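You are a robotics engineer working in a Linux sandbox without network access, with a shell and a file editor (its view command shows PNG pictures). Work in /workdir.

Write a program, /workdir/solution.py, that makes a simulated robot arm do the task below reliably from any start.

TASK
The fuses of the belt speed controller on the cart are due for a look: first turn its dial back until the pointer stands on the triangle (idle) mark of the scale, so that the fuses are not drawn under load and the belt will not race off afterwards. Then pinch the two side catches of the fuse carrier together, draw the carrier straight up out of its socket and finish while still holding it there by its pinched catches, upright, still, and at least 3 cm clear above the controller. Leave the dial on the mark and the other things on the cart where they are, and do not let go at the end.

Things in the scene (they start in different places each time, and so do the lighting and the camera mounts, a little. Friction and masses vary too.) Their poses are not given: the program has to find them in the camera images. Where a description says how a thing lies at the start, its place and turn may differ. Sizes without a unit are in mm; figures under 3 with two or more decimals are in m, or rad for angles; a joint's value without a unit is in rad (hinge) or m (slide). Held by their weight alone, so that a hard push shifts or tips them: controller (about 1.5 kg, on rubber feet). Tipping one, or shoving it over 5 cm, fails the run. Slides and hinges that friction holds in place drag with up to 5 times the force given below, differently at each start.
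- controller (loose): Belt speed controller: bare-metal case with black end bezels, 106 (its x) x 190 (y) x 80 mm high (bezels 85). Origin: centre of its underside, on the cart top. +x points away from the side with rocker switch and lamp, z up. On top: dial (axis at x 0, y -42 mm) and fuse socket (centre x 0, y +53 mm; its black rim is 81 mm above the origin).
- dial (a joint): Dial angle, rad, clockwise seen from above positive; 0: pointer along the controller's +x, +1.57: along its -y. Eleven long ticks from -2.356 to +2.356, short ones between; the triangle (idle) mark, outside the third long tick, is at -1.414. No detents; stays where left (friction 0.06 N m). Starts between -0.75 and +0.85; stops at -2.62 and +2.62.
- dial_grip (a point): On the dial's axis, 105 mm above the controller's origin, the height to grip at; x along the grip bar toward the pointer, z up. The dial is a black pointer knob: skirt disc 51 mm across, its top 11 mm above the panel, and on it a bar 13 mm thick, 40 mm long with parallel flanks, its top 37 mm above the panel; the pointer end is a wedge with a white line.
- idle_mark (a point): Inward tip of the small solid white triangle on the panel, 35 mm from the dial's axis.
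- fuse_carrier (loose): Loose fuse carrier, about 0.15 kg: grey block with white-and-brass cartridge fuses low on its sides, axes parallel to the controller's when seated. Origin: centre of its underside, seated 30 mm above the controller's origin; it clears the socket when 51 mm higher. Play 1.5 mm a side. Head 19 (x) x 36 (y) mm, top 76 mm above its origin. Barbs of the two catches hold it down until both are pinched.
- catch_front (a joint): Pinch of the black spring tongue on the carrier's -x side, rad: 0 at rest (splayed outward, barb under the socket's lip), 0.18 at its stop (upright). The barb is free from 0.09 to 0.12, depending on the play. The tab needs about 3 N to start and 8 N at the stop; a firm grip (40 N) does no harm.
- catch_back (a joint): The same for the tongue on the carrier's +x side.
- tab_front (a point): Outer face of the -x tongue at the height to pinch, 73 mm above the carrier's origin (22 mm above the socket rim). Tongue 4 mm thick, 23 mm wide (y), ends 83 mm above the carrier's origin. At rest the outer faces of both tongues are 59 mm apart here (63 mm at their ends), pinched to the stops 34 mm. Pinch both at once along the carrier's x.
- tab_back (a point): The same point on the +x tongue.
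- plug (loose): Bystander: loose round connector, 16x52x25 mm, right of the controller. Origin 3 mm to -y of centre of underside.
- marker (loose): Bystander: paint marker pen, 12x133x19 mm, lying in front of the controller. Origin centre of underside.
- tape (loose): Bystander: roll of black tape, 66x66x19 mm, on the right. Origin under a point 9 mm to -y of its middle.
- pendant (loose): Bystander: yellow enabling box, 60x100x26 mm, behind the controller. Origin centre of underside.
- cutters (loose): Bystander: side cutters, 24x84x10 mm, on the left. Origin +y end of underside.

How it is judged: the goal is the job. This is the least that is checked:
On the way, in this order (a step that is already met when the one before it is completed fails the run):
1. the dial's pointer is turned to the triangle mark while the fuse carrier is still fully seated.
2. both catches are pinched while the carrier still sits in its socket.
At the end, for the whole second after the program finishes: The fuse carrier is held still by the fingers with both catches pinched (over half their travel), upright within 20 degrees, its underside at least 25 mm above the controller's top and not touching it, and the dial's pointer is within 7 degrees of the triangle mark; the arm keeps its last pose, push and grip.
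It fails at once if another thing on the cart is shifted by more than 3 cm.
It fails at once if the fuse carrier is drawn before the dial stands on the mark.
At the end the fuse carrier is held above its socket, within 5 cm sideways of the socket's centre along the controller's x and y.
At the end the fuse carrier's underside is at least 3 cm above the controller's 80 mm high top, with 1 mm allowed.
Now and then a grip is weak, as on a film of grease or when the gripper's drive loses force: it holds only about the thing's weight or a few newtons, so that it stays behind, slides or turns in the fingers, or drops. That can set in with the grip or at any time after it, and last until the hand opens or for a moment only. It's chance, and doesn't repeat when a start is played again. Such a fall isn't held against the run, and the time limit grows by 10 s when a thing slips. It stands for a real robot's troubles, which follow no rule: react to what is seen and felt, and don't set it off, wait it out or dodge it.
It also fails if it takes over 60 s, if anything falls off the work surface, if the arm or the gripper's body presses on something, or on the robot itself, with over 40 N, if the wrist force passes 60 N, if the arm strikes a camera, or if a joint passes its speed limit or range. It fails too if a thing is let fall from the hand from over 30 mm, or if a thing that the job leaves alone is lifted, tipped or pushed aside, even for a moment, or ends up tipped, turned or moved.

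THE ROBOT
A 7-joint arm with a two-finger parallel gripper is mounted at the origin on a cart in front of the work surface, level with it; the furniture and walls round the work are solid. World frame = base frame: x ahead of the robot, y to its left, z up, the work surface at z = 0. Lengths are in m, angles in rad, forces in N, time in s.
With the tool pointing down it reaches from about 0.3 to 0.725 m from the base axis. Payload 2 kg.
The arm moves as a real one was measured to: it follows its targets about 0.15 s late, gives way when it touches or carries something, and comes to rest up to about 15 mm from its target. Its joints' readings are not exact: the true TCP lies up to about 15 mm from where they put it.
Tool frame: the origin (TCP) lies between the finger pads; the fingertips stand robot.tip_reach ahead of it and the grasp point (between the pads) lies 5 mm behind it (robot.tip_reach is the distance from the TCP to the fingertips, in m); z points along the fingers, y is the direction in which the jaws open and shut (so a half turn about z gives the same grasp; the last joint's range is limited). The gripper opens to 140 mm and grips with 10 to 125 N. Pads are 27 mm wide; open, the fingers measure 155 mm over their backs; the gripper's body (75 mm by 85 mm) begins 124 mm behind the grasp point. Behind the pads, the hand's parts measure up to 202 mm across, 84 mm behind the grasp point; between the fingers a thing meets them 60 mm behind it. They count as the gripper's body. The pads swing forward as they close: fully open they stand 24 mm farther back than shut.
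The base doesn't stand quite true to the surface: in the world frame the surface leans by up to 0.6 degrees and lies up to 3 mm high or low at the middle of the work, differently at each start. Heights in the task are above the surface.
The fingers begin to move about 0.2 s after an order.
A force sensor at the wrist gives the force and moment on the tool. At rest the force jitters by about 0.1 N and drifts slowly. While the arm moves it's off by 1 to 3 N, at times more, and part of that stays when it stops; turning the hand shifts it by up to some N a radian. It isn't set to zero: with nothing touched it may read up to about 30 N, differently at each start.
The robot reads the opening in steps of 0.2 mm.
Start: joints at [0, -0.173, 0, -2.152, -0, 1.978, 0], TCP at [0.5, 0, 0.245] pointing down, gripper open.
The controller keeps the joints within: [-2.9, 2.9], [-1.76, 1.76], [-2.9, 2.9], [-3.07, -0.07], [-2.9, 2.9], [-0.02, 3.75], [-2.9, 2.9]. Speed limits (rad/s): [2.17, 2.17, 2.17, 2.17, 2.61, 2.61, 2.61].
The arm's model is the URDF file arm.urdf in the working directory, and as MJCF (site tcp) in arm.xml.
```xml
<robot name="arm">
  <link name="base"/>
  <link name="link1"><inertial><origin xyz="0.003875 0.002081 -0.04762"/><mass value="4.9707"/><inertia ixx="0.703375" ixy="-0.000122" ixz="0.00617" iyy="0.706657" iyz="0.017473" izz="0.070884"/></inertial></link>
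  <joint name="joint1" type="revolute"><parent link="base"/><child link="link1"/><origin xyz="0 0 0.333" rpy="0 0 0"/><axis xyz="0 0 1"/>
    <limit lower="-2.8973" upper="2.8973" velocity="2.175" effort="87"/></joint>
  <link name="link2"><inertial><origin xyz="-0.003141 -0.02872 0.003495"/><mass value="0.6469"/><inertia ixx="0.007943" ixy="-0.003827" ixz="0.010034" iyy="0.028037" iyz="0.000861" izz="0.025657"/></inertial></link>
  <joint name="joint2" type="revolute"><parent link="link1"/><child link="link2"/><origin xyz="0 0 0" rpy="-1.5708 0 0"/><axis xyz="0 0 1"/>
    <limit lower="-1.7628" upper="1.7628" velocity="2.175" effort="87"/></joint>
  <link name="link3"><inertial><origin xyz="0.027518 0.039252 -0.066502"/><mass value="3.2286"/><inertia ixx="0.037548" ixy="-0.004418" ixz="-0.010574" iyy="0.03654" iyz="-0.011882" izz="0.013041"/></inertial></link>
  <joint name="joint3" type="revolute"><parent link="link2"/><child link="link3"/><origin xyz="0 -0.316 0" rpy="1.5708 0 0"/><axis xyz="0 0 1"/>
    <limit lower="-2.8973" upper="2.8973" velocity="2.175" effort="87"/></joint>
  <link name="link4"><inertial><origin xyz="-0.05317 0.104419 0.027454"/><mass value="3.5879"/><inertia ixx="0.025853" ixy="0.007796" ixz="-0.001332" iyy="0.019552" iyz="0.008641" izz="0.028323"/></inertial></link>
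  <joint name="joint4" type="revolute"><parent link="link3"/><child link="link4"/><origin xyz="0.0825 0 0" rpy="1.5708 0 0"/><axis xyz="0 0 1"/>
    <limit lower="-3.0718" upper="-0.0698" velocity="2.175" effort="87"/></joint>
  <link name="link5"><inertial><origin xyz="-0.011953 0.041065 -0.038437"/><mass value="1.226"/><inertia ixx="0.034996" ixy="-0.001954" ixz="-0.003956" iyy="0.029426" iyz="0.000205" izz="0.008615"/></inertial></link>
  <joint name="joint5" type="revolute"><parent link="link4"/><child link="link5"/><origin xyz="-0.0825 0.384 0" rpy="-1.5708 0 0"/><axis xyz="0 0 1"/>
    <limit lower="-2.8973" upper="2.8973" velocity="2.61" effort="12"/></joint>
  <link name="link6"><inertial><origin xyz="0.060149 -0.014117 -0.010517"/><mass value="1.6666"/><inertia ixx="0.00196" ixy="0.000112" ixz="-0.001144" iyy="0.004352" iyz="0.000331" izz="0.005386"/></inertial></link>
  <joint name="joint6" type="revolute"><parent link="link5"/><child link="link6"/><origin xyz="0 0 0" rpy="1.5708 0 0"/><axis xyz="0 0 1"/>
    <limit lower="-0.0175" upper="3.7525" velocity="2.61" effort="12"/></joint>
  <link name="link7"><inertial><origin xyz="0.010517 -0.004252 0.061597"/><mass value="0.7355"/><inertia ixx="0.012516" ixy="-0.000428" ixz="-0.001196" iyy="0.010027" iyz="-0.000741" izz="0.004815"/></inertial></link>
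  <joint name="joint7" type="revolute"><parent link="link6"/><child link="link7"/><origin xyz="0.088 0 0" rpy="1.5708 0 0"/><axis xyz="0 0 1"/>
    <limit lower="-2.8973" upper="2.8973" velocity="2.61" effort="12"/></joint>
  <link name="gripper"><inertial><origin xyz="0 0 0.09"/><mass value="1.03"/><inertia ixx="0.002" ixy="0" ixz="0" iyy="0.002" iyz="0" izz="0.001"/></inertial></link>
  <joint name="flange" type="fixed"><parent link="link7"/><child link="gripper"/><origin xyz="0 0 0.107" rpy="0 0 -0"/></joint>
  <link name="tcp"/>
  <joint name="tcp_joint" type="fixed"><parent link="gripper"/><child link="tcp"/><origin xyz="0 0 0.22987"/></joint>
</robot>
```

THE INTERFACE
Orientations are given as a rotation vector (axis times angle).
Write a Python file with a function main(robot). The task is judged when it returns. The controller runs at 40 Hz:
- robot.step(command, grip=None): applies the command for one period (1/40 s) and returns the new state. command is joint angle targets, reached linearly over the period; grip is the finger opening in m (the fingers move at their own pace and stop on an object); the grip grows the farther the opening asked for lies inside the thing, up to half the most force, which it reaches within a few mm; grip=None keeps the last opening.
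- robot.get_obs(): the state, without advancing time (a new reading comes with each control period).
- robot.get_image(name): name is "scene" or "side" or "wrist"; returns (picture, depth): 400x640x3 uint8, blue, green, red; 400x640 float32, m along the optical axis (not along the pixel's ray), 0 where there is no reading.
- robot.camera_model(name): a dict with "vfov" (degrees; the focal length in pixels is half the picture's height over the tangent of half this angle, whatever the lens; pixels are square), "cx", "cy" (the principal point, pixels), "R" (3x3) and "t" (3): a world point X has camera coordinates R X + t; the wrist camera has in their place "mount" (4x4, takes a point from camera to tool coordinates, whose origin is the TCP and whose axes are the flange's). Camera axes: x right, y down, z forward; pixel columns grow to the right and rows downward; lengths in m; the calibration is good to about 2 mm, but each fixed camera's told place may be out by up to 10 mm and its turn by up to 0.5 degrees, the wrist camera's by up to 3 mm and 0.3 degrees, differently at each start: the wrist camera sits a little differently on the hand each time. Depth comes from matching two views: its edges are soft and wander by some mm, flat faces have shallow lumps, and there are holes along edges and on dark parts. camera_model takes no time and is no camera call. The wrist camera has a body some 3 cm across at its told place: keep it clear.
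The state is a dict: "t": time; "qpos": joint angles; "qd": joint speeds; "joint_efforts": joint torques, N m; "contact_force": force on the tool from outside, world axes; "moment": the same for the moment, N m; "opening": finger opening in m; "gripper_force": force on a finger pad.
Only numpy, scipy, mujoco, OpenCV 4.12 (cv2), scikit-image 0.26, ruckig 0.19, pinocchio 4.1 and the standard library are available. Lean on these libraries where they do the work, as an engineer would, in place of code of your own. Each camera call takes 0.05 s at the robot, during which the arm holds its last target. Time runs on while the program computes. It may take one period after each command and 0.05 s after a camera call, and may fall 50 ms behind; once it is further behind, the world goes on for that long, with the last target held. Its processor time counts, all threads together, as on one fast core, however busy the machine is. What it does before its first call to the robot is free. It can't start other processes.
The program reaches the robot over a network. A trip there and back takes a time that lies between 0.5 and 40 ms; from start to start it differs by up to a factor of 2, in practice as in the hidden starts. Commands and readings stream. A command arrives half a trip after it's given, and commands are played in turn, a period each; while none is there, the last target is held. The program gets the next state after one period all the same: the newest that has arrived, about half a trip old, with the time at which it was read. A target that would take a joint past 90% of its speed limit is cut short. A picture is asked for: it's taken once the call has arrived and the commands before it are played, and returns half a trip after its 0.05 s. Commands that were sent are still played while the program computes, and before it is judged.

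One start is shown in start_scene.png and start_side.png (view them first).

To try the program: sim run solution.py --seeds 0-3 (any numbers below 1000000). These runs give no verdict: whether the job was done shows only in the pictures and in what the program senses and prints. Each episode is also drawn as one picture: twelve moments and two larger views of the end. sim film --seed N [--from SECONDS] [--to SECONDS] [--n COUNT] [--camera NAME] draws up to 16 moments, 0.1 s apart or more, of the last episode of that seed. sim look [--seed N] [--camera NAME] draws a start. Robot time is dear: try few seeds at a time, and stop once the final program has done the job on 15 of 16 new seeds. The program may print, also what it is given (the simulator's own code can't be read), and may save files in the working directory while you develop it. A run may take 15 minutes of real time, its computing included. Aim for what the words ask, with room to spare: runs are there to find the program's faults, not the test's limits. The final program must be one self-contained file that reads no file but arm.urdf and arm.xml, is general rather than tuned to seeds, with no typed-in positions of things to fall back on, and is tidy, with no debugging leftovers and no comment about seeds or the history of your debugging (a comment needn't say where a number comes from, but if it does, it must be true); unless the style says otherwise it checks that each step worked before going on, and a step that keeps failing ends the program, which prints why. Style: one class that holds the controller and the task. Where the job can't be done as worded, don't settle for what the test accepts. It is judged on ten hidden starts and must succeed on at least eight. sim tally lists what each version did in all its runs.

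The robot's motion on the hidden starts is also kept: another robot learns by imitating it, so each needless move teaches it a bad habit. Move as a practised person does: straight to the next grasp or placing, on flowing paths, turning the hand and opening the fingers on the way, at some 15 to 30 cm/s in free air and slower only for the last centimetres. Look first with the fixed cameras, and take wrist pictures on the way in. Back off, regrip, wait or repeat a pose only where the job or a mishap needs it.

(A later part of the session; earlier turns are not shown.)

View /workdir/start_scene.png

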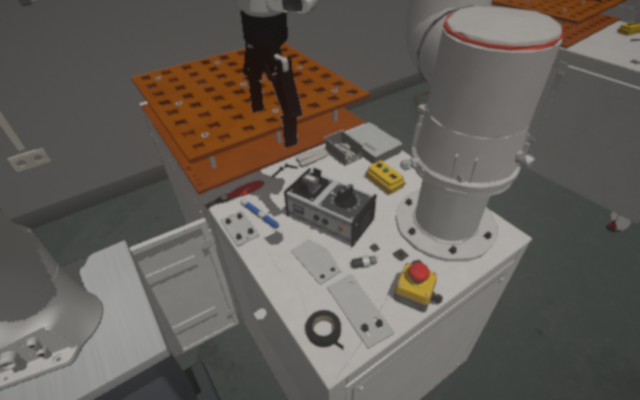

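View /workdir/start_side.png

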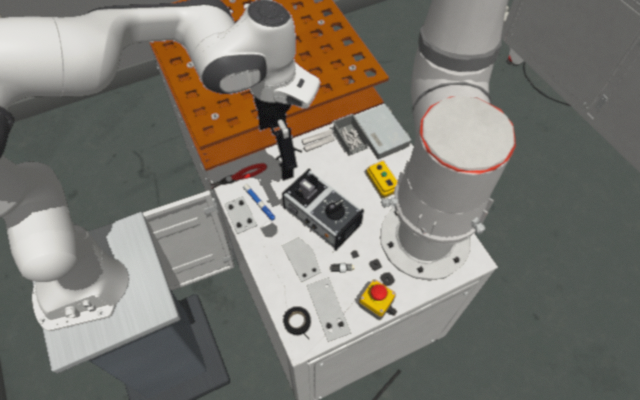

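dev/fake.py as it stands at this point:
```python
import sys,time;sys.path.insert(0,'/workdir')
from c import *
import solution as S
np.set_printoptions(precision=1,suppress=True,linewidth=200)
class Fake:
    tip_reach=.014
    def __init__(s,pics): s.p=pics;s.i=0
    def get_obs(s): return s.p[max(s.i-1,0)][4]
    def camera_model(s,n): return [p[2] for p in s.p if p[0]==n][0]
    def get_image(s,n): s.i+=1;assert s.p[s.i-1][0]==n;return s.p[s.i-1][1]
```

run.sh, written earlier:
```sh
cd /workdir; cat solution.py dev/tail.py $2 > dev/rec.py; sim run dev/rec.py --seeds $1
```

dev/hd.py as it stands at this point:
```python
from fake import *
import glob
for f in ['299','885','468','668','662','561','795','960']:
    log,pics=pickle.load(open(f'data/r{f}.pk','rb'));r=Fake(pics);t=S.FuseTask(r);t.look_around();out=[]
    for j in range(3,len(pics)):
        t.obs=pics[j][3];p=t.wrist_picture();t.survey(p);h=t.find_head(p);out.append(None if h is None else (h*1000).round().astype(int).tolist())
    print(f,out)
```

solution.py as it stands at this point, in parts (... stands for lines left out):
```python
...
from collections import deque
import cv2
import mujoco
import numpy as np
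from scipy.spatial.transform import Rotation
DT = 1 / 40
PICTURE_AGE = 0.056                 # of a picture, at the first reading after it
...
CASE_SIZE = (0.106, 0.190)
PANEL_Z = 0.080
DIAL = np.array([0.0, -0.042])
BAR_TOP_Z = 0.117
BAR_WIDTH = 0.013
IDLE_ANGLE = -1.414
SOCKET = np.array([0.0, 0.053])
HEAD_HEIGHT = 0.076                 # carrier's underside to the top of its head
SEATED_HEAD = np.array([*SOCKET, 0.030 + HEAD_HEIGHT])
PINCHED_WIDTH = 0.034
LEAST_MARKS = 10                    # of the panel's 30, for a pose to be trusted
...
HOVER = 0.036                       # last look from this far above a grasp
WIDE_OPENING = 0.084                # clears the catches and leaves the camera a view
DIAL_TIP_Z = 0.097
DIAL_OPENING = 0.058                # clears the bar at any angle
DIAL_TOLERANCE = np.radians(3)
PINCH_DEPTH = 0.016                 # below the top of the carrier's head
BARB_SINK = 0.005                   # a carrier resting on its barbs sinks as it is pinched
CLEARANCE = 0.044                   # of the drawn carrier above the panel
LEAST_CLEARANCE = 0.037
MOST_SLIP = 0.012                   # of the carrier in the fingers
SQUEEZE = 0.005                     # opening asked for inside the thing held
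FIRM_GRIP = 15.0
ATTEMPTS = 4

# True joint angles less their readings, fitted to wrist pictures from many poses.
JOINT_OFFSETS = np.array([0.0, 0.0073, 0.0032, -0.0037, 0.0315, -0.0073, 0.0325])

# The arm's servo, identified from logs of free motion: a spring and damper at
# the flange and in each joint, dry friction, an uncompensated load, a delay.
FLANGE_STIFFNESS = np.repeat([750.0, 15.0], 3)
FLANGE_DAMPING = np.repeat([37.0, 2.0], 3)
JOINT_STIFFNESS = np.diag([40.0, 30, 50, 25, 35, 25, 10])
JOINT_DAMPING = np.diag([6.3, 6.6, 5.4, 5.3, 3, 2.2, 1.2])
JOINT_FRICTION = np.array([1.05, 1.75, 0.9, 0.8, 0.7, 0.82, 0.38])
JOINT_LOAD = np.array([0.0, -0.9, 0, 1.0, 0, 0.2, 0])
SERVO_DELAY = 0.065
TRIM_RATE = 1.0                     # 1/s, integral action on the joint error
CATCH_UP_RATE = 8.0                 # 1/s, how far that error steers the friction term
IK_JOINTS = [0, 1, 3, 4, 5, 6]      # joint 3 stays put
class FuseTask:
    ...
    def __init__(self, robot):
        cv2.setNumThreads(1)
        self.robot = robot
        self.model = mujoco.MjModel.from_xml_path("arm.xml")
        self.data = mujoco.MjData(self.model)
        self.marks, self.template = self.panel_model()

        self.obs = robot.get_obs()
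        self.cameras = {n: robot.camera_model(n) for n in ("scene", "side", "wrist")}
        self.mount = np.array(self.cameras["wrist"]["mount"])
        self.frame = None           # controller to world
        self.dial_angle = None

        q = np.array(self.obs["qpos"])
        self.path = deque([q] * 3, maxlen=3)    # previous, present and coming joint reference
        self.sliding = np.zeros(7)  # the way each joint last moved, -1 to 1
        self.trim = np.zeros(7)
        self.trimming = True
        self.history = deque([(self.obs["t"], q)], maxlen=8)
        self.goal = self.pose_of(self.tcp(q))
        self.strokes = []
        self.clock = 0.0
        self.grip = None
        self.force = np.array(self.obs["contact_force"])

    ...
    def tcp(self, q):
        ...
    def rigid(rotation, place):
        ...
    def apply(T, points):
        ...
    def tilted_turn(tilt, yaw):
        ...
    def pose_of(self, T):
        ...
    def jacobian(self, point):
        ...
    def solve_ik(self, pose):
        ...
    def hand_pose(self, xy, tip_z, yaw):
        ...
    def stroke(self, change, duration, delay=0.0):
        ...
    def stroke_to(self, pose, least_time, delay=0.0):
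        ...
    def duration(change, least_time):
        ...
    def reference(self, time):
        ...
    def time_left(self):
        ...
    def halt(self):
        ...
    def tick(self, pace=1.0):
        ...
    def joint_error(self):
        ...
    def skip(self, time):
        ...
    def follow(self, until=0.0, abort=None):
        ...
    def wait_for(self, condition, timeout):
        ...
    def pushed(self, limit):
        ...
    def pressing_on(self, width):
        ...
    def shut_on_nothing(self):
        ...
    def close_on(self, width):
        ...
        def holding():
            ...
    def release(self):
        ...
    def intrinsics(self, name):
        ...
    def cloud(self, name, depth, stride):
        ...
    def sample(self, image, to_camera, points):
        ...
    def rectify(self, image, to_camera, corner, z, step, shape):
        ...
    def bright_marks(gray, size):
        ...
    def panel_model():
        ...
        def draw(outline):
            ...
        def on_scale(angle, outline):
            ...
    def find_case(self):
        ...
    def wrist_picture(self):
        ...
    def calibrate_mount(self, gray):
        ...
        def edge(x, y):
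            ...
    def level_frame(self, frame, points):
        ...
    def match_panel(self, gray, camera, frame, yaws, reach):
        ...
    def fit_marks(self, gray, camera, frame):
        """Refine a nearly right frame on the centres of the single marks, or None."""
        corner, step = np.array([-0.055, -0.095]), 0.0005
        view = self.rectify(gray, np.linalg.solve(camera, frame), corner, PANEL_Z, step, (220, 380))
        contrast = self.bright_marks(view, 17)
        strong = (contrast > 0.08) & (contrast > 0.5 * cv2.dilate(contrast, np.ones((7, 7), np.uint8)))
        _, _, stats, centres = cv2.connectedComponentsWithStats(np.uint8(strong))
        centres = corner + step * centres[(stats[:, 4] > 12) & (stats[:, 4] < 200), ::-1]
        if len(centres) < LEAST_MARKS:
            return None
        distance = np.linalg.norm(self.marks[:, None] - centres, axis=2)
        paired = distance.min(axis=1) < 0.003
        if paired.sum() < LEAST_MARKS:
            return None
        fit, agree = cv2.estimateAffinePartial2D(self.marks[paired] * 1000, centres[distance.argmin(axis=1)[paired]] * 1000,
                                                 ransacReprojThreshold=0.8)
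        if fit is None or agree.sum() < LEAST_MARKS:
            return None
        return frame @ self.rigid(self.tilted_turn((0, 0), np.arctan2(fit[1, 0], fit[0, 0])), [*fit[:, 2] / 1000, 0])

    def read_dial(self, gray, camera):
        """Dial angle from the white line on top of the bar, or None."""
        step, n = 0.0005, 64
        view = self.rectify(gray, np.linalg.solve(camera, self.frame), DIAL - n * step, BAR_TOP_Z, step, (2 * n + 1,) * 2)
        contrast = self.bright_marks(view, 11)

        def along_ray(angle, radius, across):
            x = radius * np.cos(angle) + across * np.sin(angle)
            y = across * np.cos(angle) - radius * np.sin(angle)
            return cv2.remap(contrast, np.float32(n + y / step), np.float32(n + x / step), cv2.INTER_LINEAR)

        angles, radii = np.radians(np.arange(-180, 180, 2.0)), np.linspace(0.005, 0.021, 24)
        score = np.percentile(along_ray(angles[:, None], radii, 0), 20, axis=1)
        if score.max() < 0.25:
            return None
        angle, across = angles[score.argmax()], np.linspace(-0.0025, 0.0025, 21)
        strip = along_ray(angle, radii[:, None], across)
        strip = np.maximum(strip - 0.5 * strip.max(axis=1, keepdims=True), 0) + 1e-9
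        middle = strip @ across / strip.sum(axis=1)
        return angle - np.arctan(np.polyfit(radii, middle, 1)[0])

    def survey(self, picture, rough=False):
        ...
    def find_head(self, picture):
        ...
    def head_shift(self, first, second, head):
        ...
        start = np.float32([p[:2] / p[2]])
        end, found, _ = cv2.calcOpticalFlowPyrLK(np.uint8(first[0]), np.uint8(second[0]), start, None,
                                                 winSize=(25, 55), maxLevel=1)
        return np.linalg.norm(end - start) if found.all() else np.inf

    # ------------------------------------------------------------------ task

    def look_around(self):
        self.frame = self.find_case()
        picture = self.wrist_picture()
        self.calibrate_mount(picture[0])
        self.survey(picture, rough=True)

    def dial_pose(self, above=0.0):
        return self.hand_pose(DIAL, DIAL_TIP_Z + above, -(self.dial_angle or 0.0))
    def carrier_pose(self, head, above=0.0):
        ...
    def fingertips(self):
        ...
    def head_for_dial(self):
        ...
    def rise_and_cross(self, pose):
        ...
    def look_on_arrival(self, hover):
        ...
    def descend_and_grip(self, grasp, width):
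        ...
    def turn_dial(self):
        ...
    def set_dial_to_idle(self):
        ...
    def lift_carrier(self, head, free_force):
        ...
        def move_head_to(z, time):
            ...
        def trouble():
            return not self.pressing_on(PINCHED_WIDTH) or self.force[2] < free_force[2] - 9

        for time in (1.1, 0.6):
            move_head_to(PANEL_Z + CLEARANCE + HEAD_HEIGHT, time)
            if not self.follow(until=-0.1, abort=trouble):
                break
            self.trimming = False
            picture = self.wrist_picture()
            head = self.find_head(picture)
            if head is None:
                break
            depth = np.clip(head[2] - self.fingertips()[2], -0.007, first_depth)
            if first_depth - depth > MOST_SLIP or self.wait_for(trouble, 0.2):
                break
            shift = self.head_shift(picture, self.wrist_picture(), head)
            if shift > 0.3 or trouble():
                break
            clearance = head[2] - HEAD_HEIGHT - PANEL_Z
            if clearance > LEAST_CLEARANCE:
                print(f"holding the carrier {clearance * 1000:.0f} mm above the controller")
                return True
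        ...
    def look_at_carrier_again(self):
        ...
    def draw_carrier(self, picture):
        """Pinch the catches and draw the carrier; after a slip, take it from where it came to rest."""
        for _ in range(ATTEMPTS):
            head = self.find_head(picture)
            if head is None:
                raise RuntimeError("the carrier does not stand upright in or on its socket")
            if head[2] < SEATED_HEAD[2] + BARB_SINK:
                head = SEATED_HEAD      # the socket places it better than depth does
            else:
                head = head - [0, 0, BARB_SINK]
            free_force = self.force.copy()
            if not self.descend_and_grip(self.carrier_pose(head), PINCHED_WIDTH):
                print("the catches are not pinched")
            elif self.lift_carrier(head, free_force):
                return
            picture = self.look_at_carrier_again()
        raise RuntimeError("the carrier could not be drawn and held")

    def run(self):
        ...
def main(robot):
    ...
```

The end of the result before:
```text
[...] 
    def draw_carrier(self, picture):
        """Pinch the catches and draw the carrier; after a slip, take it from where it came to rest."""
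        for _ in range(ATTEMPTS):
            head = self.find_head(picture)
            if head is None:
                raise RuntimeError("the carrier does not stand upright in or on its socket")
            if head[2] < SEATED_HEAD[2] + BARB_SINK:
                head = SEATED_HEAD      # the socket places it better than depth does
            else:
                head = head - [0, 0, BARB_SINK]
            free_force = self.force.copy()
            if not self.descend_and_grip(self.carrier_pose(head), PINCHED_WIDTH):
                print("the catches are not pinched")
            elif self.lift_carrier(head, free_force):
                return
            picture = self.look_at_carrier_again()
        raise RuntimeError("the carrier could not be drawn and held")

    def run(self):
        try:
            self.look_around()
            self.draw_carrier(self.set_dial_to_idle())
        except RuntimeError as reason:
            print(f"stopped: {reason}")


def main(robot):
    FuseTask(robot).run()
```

```bash
cd /workdir; python - <<'E'
s=open('solution.py').read()
def rep(a,b):
    global s
    assert s.count(a)==1,(a,s.count(a))
    s=s.replace(a,b)
a=s.index('            head = self.find_head(picture)\n            if head is None:\n                raise');b=s.index('            picture = self.look_at_carrier_again()')
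s=s[:a]+'''            head = self.find_head(picture)
            free_force = self.force.copy()
            if head is None:
                print("no upright carrier shows in or on the socket")
            else:
                # The socket places a seated carrier better than depth does.
                seated = head[2] < SEATED_HEAD[2] + BARB_SINK
                head = SEATED_HEAD if seated else head - [0, 0, BARB_SINK]
                if not self.descend_and_grip(self.carrier_pose(head), PINCHED_WIDTH):
                    print("the catches are not pinched")
                elif self.lift_carrier(head, free_force):
                    return
'''+s[b:]
rep("identified from logs of free motion","matched to logs of free motion")
rep('''        fit, agree = cv2.estimateAffinePartial2D(self.marks[paired] * 1000, centres[distance.argmin(axis=1)[paired]] * 1000,
                                                 ransacReprojThreshold=0.8)
''','''        seen = centres[distance.argmin(axis=1)[paired]]
        fit, agree = cv2.estimateAffinePartial2D(self.marks[paired] * 1000, seen * 1000, ransacReprojThreshold=0.8)
''')
rep('''        view = self.rectify(gray, np.linalg.solve(camera, self.frame), DIAL - n * step, BAR_TOP_Z, step, (2 * n + 1,) * 2)
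''','''        to_camera = np.linalg.solve(camera, self.frame)
        view = self.rectify(gray, to_camera, DIAL - n * step, BAR_TOP_Z, step, (2 * n + 1, 2 * n + 1))
''')
rep("# the way each joint last moved, -1 to 1","# the way each joint is being moved, -1 to 1")
rep("MOST_SLIP = 0.012                   # of the carrier in the fingers\n","MOST_SLIP = 0.012                   # of the carrier in the fingers\nMOST_CREEP = 0.3                    # pixels between two wrist pictures\n")
rep("shift > 0.3","shift > MOST_CREEP")
rep("FIRM_GRIP = 15.0\n","FIRM_GRIP = 15.0                    # N on a pad\n")
rep("    def look_around(self):\n",'    def look_around(self):\n        """From the start pose: the fixed cameras first, then the wrist camera."""\n')
open('solution.py','w').write(s)
E
sed 's/        # A level patch.*/        self.ext=(len(middle),round((high[1]-low[1])*1000))/' solution.py > /tmp/solution.py
sed "s#out.append(None if h is None else (h\*1000).round().astype(int).tolist())#out.append(getattr(t,'ext',None));t.ext=None#; s#^from fake import \*#from fake import *\nimport importlib.util as u;sp=u.spec_from_file_location('S','/tmp/solution.py');S=u.module_from_spec(sp);sp.loader.exec_module(S)#" dev/hd.py > dev/hd2.py; python dev/hd2.py
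cat > dev/i4.py <<'E'

_hs=FuseTask.head_shift
def hs(s,*a):
    s.n=getattr(s,'n',0)+1
    return 1.0 if s.n==1 else _hs(s,*a)
FuseTask.head_shift=hs
E
sh dev/run.sh 14-15 dev/i4.py | grep -v survey
```

```text
299 [None, (127, 31), (51, 18), (144, 32), (160, 31), (223, 30), (227, 30)]
885 [(134, 30), (140, 31), (154, 31), (219, 30), (223, 31)]
468 [None, (149, 31), (161, 30), (230, 31), (231, 31)]
668 [(133, 30), (148, 31), (200, 30), (200, 30)]
662 [(128, 30), (148, 31), (219, 30), (220, 30)]
561 [(156, 31), (149, 31), (220, 31), (226, 30)]
795 [(90, 30), (142, 30), (148, 31), (222, 30), (228, 31)]
960 [None, (162, 31), (227, 31), (228, 31)]
seed 14: ran (13.11 s, 0.21 s of it while the program computed)
  peaks (forces smoothed over 0.04 s; joint_speed as a share of its limit): {'wrist_N': 5.97, 'joint_speed': 0.69}
  printed:
    the pointer is +0.9 degrees from the idle mark
    the carrier slipped or stuck
    holding the carrier 45 mm above the controller
    tag 579 mount [-0.9775  0.8837 -0.3541]
seed 15: ran (13.13 s, 0.24 s of it while the program computed)
  peaks (forces smoothed over 0.04 s; joint_speed as a share of its limit): {'wrist_N': 5.93, 'joint_speed': 0.69}
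  printed:
    the pointer is +0.5 degrees from the idle mark
    the carrier slipped or stuck
    holding the carrier 43 mm above the controller
    tag 548 mount [ 0.3008 -2.6326  1.0548]
seed 14 drawn, picture: /workdir/pics/film_27_14.png
seed 15 drawn, picture: /workdir/pics/film_27_15.png
2 run
```

```bash
cd /workdir; sim run solution.py --seeds 100-107
```

```text
seed 100: ran (8.67 s, 0.28 s of it while the program computed)
  peaks (forces smoothed over 0.04 s; joint_speed as a share of its limit): {'wrist_N': 7.38, 'joint_speed': 0.69}
  printed:
    the pointer is +1.5 degrees from the idle mark
    holding the carrier 43 mm above the controller
seed 101: ran (9.62 s, 0.28 s of it while the program computed)
  peaks (forces smoothed over 0.04 s; joint_speed as a share of its limit): {'wrist_N': 5.82, 'joint_speed': 0.69}
  printed:
    the pointer is +0.6 degrees from the idle mark
    holding the carrier 42 mm above the controller
seed 102: ran (8.87 s, 0.27 s of it while the program computed)
  peaks (forces smoothed over 0.04 s; joint_speed as a share of its limit): {'wrist_N': 5.89, 'joint_speed': 0.69}
  printed:
    the pointer is +0.9 degrees from the idle mark
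    holding the carrier 43 mm above the controller
seed 103: ran (8.12 s, 0.26 s of it while the program computed)
  peaks (forces smoothed over 0.04 s; joint_speed as a share of its limit): {'wrist_N': 5.89, 'joint_speed': 0.7}
  printed:
    the pointer is +0.9 degrees from the idle mark
    holding the carrier 43 mm above the controller
seed 104: ran (8.94 s, 0.19 s of it while the program computed)
  peaks (forces smoothed over 0.04 s; joint_speed as a share of its limit): {'wrist_N': 6.05, 'joint_speed': 0.69}
  printed:
    the pointer is +0.1 degrees from the idle mark
    holding the carrier 43 mm above the controller
seed 105: ran (8.5 s, 0.28 s of it while the program computed)
  peaks (forces smoothed over 0.04 s; joint_speed as a share of its limit): {'wrist_N': 5.4, 'joint_speed': 0.69}
  printed:
    the pointer is +0.0 degrees from the idle mark
    holding the carrier 43 mm above the controller
seed 106: ran (9.38 s, 0.24 s of it while the program computed)
  peaks (forces smoothed over 0.04 s; joint_speed as a share of its limit): {'wrist_N': 5.75, 'joint_speed': 0.69}
  printed:
    the pointer is +1.1 degrees from the idle mark
    holding the carrier 43 mm above the controller
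seed 107: ran (8.45 s, 0.21 s of it while the program computed)
  peaks (forces smoothed over 0.04 s; joint_speed as a share of its limit): {'wrist_N': 5.62, 'joint_speed': 0.69}
  printed:
    the pointer is +0.2 degrees from the idle mark
    holding the carrier 43 mm above the controller
seed 100 drawn, picture: /workdir/pics/film_35_100.png
seed 101 drawn, picture: /workdir/pics/film_35_101.png
seed 102 drawn, picture: /workdir/pics/film_35_102.png
seed 103 drawn, picture: /workdir/pics/film_35_103.png
seed 104 drawn, picture: /workdir/pics/film_35_104.png
seed 105 drawn, picture: /workdir/pics/film_35_105.png
seed 106 drawn, picture: /workdir/pics/film_35_106.png
seed 107 drawn, picture: /workdir/pics/film_35_107.png
8 run
```

```bash
cd /workdir; sim run solution.py --seeds 108-115; python - <<'E'
import cv2,glob,numpy as np
for k,rng in enumerate((range(100,108),range(108,116))):
    T=[cv2.resize(cv2.imread(sorted(glob.glob(f'pics/film_*_{s}.png'))[-1])[675:],None,fx=.8,fy=.8,interpolation=cv2.INTER_AREA) for s in rng]
    cv2.imwrite(f'pics/end{k}.png',np.vstack([np.hstack(T[i:i+2]) for i in range(0,8,2)]))
E
```

View /workdir/pics/end0.png

View /workdir/pics/end1.png

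```text
seed 108: ran (8.85 s, 0.45 s of it while the program computed)
  peaks (forces smoothed over 0.04 s; joint_speed as a share of its limit): {'wrist_N': 7.26, 'joint_speed': 0.69}
  printed:
    the pointer is +0.5 degrees from the idle mark
    holding the carrier 43 mm above the controller
seed 109: ran (9.22 s, 0.33 s of it while the program computed)
  peaks (forces smoothed over 0.04 s; joint_speed as a share of its limit): {'wrist_N': 6.79, 'joint_speed': 0.69}
  printed:
    the pointer is +0.4 degrees from the idle mark
    holding the carrier 43 mm above the controller
seed 110: ran (9.07 s, 0.33 s of it while the program computed)
  peaks (forces smoothed over 0.04 s; joint_speed as a share of its limit): {'wrist_N': 7.57, 'joint_speed': 0.69}
  printed:
    the pointer is +0.8 degrees from the idle mark
    holding the carrier 43 mm above the controller
seed 111: ran (8.58 s, 0.38 s of it while the program computed)
  peaks (forces smoothed over 0.04 s; joint_speed as a share of its limit): {'wrist_N': 5.54, 'joint_speed': 0.69}
  printed:
    the pointer is +1.0 degrees from the idle mark
    holding the carrier 43 mm above the controller
seed 112: ran (8.8 s, 0.29 s of it while the program computed)
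  peaks (forces smoothed over 0.04 s; joint_speed as a share of its limit): {'wrist_N': 6.01, 'joint_speed': 0.69}
  printed:
    the pointer is +0.8 degrees from the idle mark
    holding the carrier 43 mm above the controller
seed 113: ran (9.02 s, 0.58 s of it while the program computed)
  peaks (forces smoothed over 0.04 s; joint_speed as a share of its limit): {'wrist_N': 5.88, 'joint_speed': 0.69}
  printed:
    the pointer is +0.6 degrees from the idle mark
    holding the carrier 43 mm above the controller
seed 114: ran (7.95 s, 0.25 s of it while the program computed)
  peaks (forces smoothed over 0.04 s; joint_speed as a share of its limit): {'wrist_N': 5.93, 'joint_speed': 0.74}
  printed:
    the pointer is +0.5 degrees from the idle mark
    holding the carrier 43 mm above the controller
seed 115: ran (8.15 s, 0.41 s of it while the program computed)
  peaks (forces smoothed over 0.04 s; joint_speed as a share of its limit): {'wrist_N': 5.74, 'joint_speed': 0.76}
  printed:
    the pointer is +0.9 degrees from the idle mark
    holding the carrier 43 mm above the controller
seed 108 drawn, picture: /workdir/pics/film_43_108.png
seed 109 drawn, picture: /workdir/pics/film_43_109.png
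seed 110 drawn, picture: /workdir/pics/film_43_110.png
seed 111 drawn, picture: /workdir/pics/film_43_111.png
seed 112 drawn, picture: /workdir/pics/film_43_112.png
seed 113 drawn, picture: /workdir/pics/film_43_113.png
seed 114 drawn, picture: /workdir/pics/film_43_114.png
seed 115 drawn, picture: /workdir/pics/film_43_115.png
8 run
```

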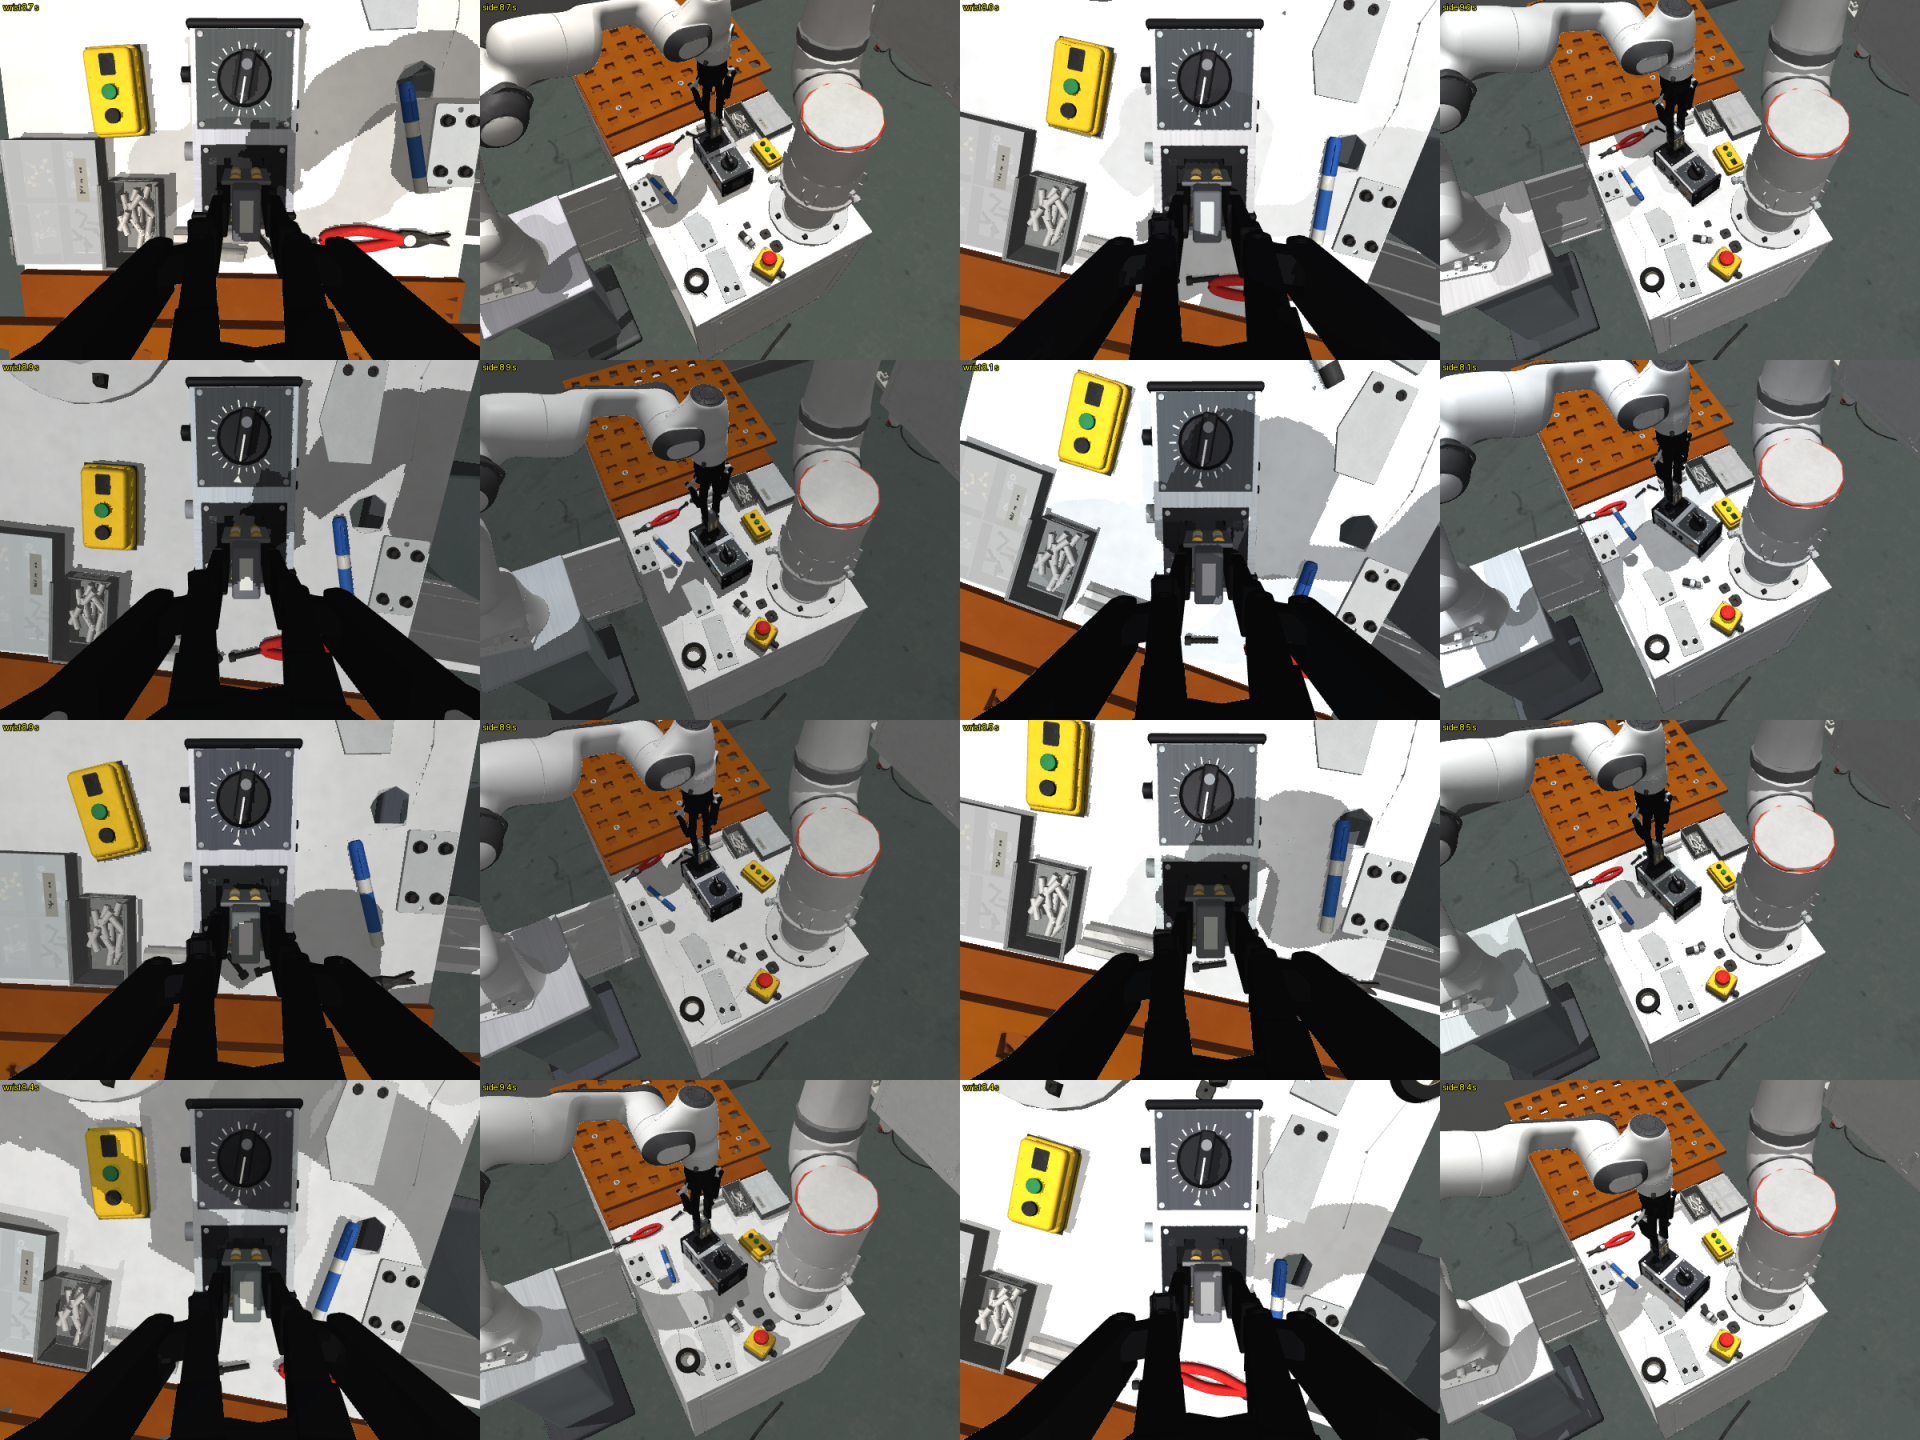

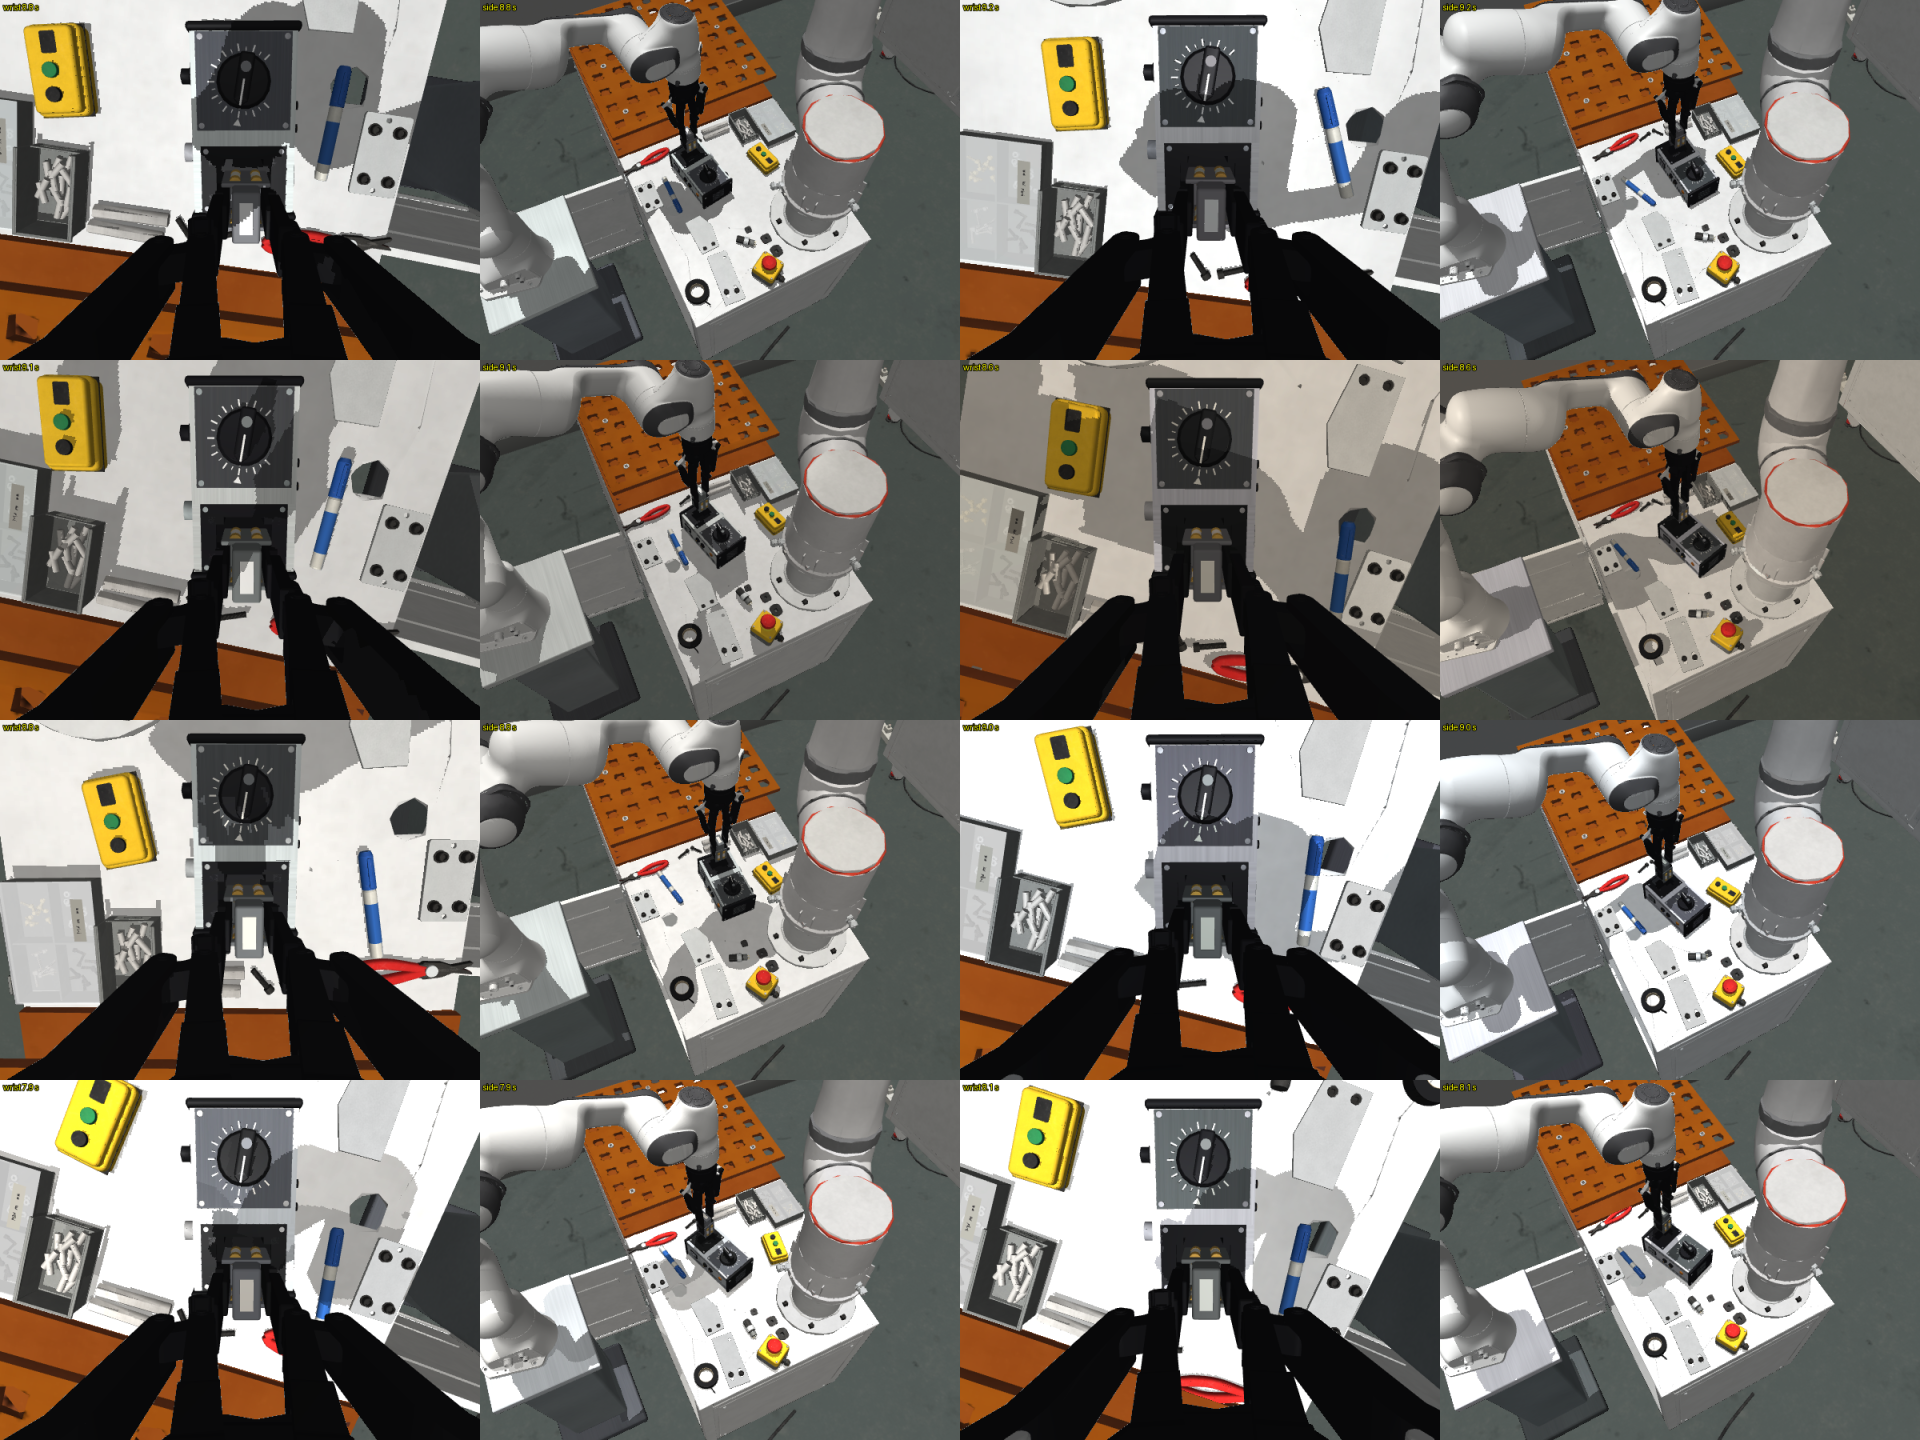

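```bash
cd /workdir; grep -nEi 'dbg|seed|debug|pickle|open\(' solution.py; grep -c '^class' solution.py; sim tally
```

```text
1
versions 1-1: 4 runs
version 2, dev/ex1.py: 2 runs, on seeds 0-1; peak wrist force 2 N, highest fall 0 mm, largest shift of a thing to be left alone 0 mm
version 3, dev/rec.py: 2 runs, on seeds 0-1; peak wrist force 9 N, highest fall 0 mm, largest shift of a thing to be left alone 0 mm
version 4, dev/rec.py: 2 runs, on seeds 0-1; peak wrist force 12 N, highest fall 0 mm, largest shift of a thing to be left alone 0 mm
version 5, dev/rec.py: 2 runs, on seeds 2,5; peak wrist force 2 N, highest fall 0 mm, largest shift of a thing to be left alone 0 mm
version 6, dev/rec.py: 4 runs, on seeds 3-6; peak wrist force 38 N, highest fall 0 mm, largest shift of a thing to be left alone 0 mm
version 7, dev/rec.py: 4 runs, on seeds 5,7-9; peak wrist force 13 N, highest fall 0 mm, largest shift of a thing to be left alone 0 mm
version 8, dev/rec.py: 1 runs, on seeds 10; peak wrist force 21 N, highest fall 30 mm, largest shift of a thing to be left alone 0 mm
version 9, dev/rec.py: 2 runs, on seeds 11-12; peak wrist force 6 N, highest fall 68 mm, largest shift of a thing to be left alone 0 mm
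version 10, dev/rec.py: 1 runs, on seeds 10; peak wrist force 6 N, highest fall 44 mm, largest shift of a thing to be left alone 0 mm
version 11, dev/rec.py: 1 runs, on seeds 13; peak wrist force 5 N, highest fall 0 mm, largest shift of a thing to be left alone 0 mm
version 12, dev/rec.py: 2 runs, on seeds 14-15; peak wrist force 6 N, highest fall 0 mm, largest shift of a thing to be left alone 0 mm
version 13, solution.py as it stands: 16 runs, on seeds 100-115; peak wrist force 8 N, highest fall 0 mm, largest shift of a thing to be left alone 0 mm
```

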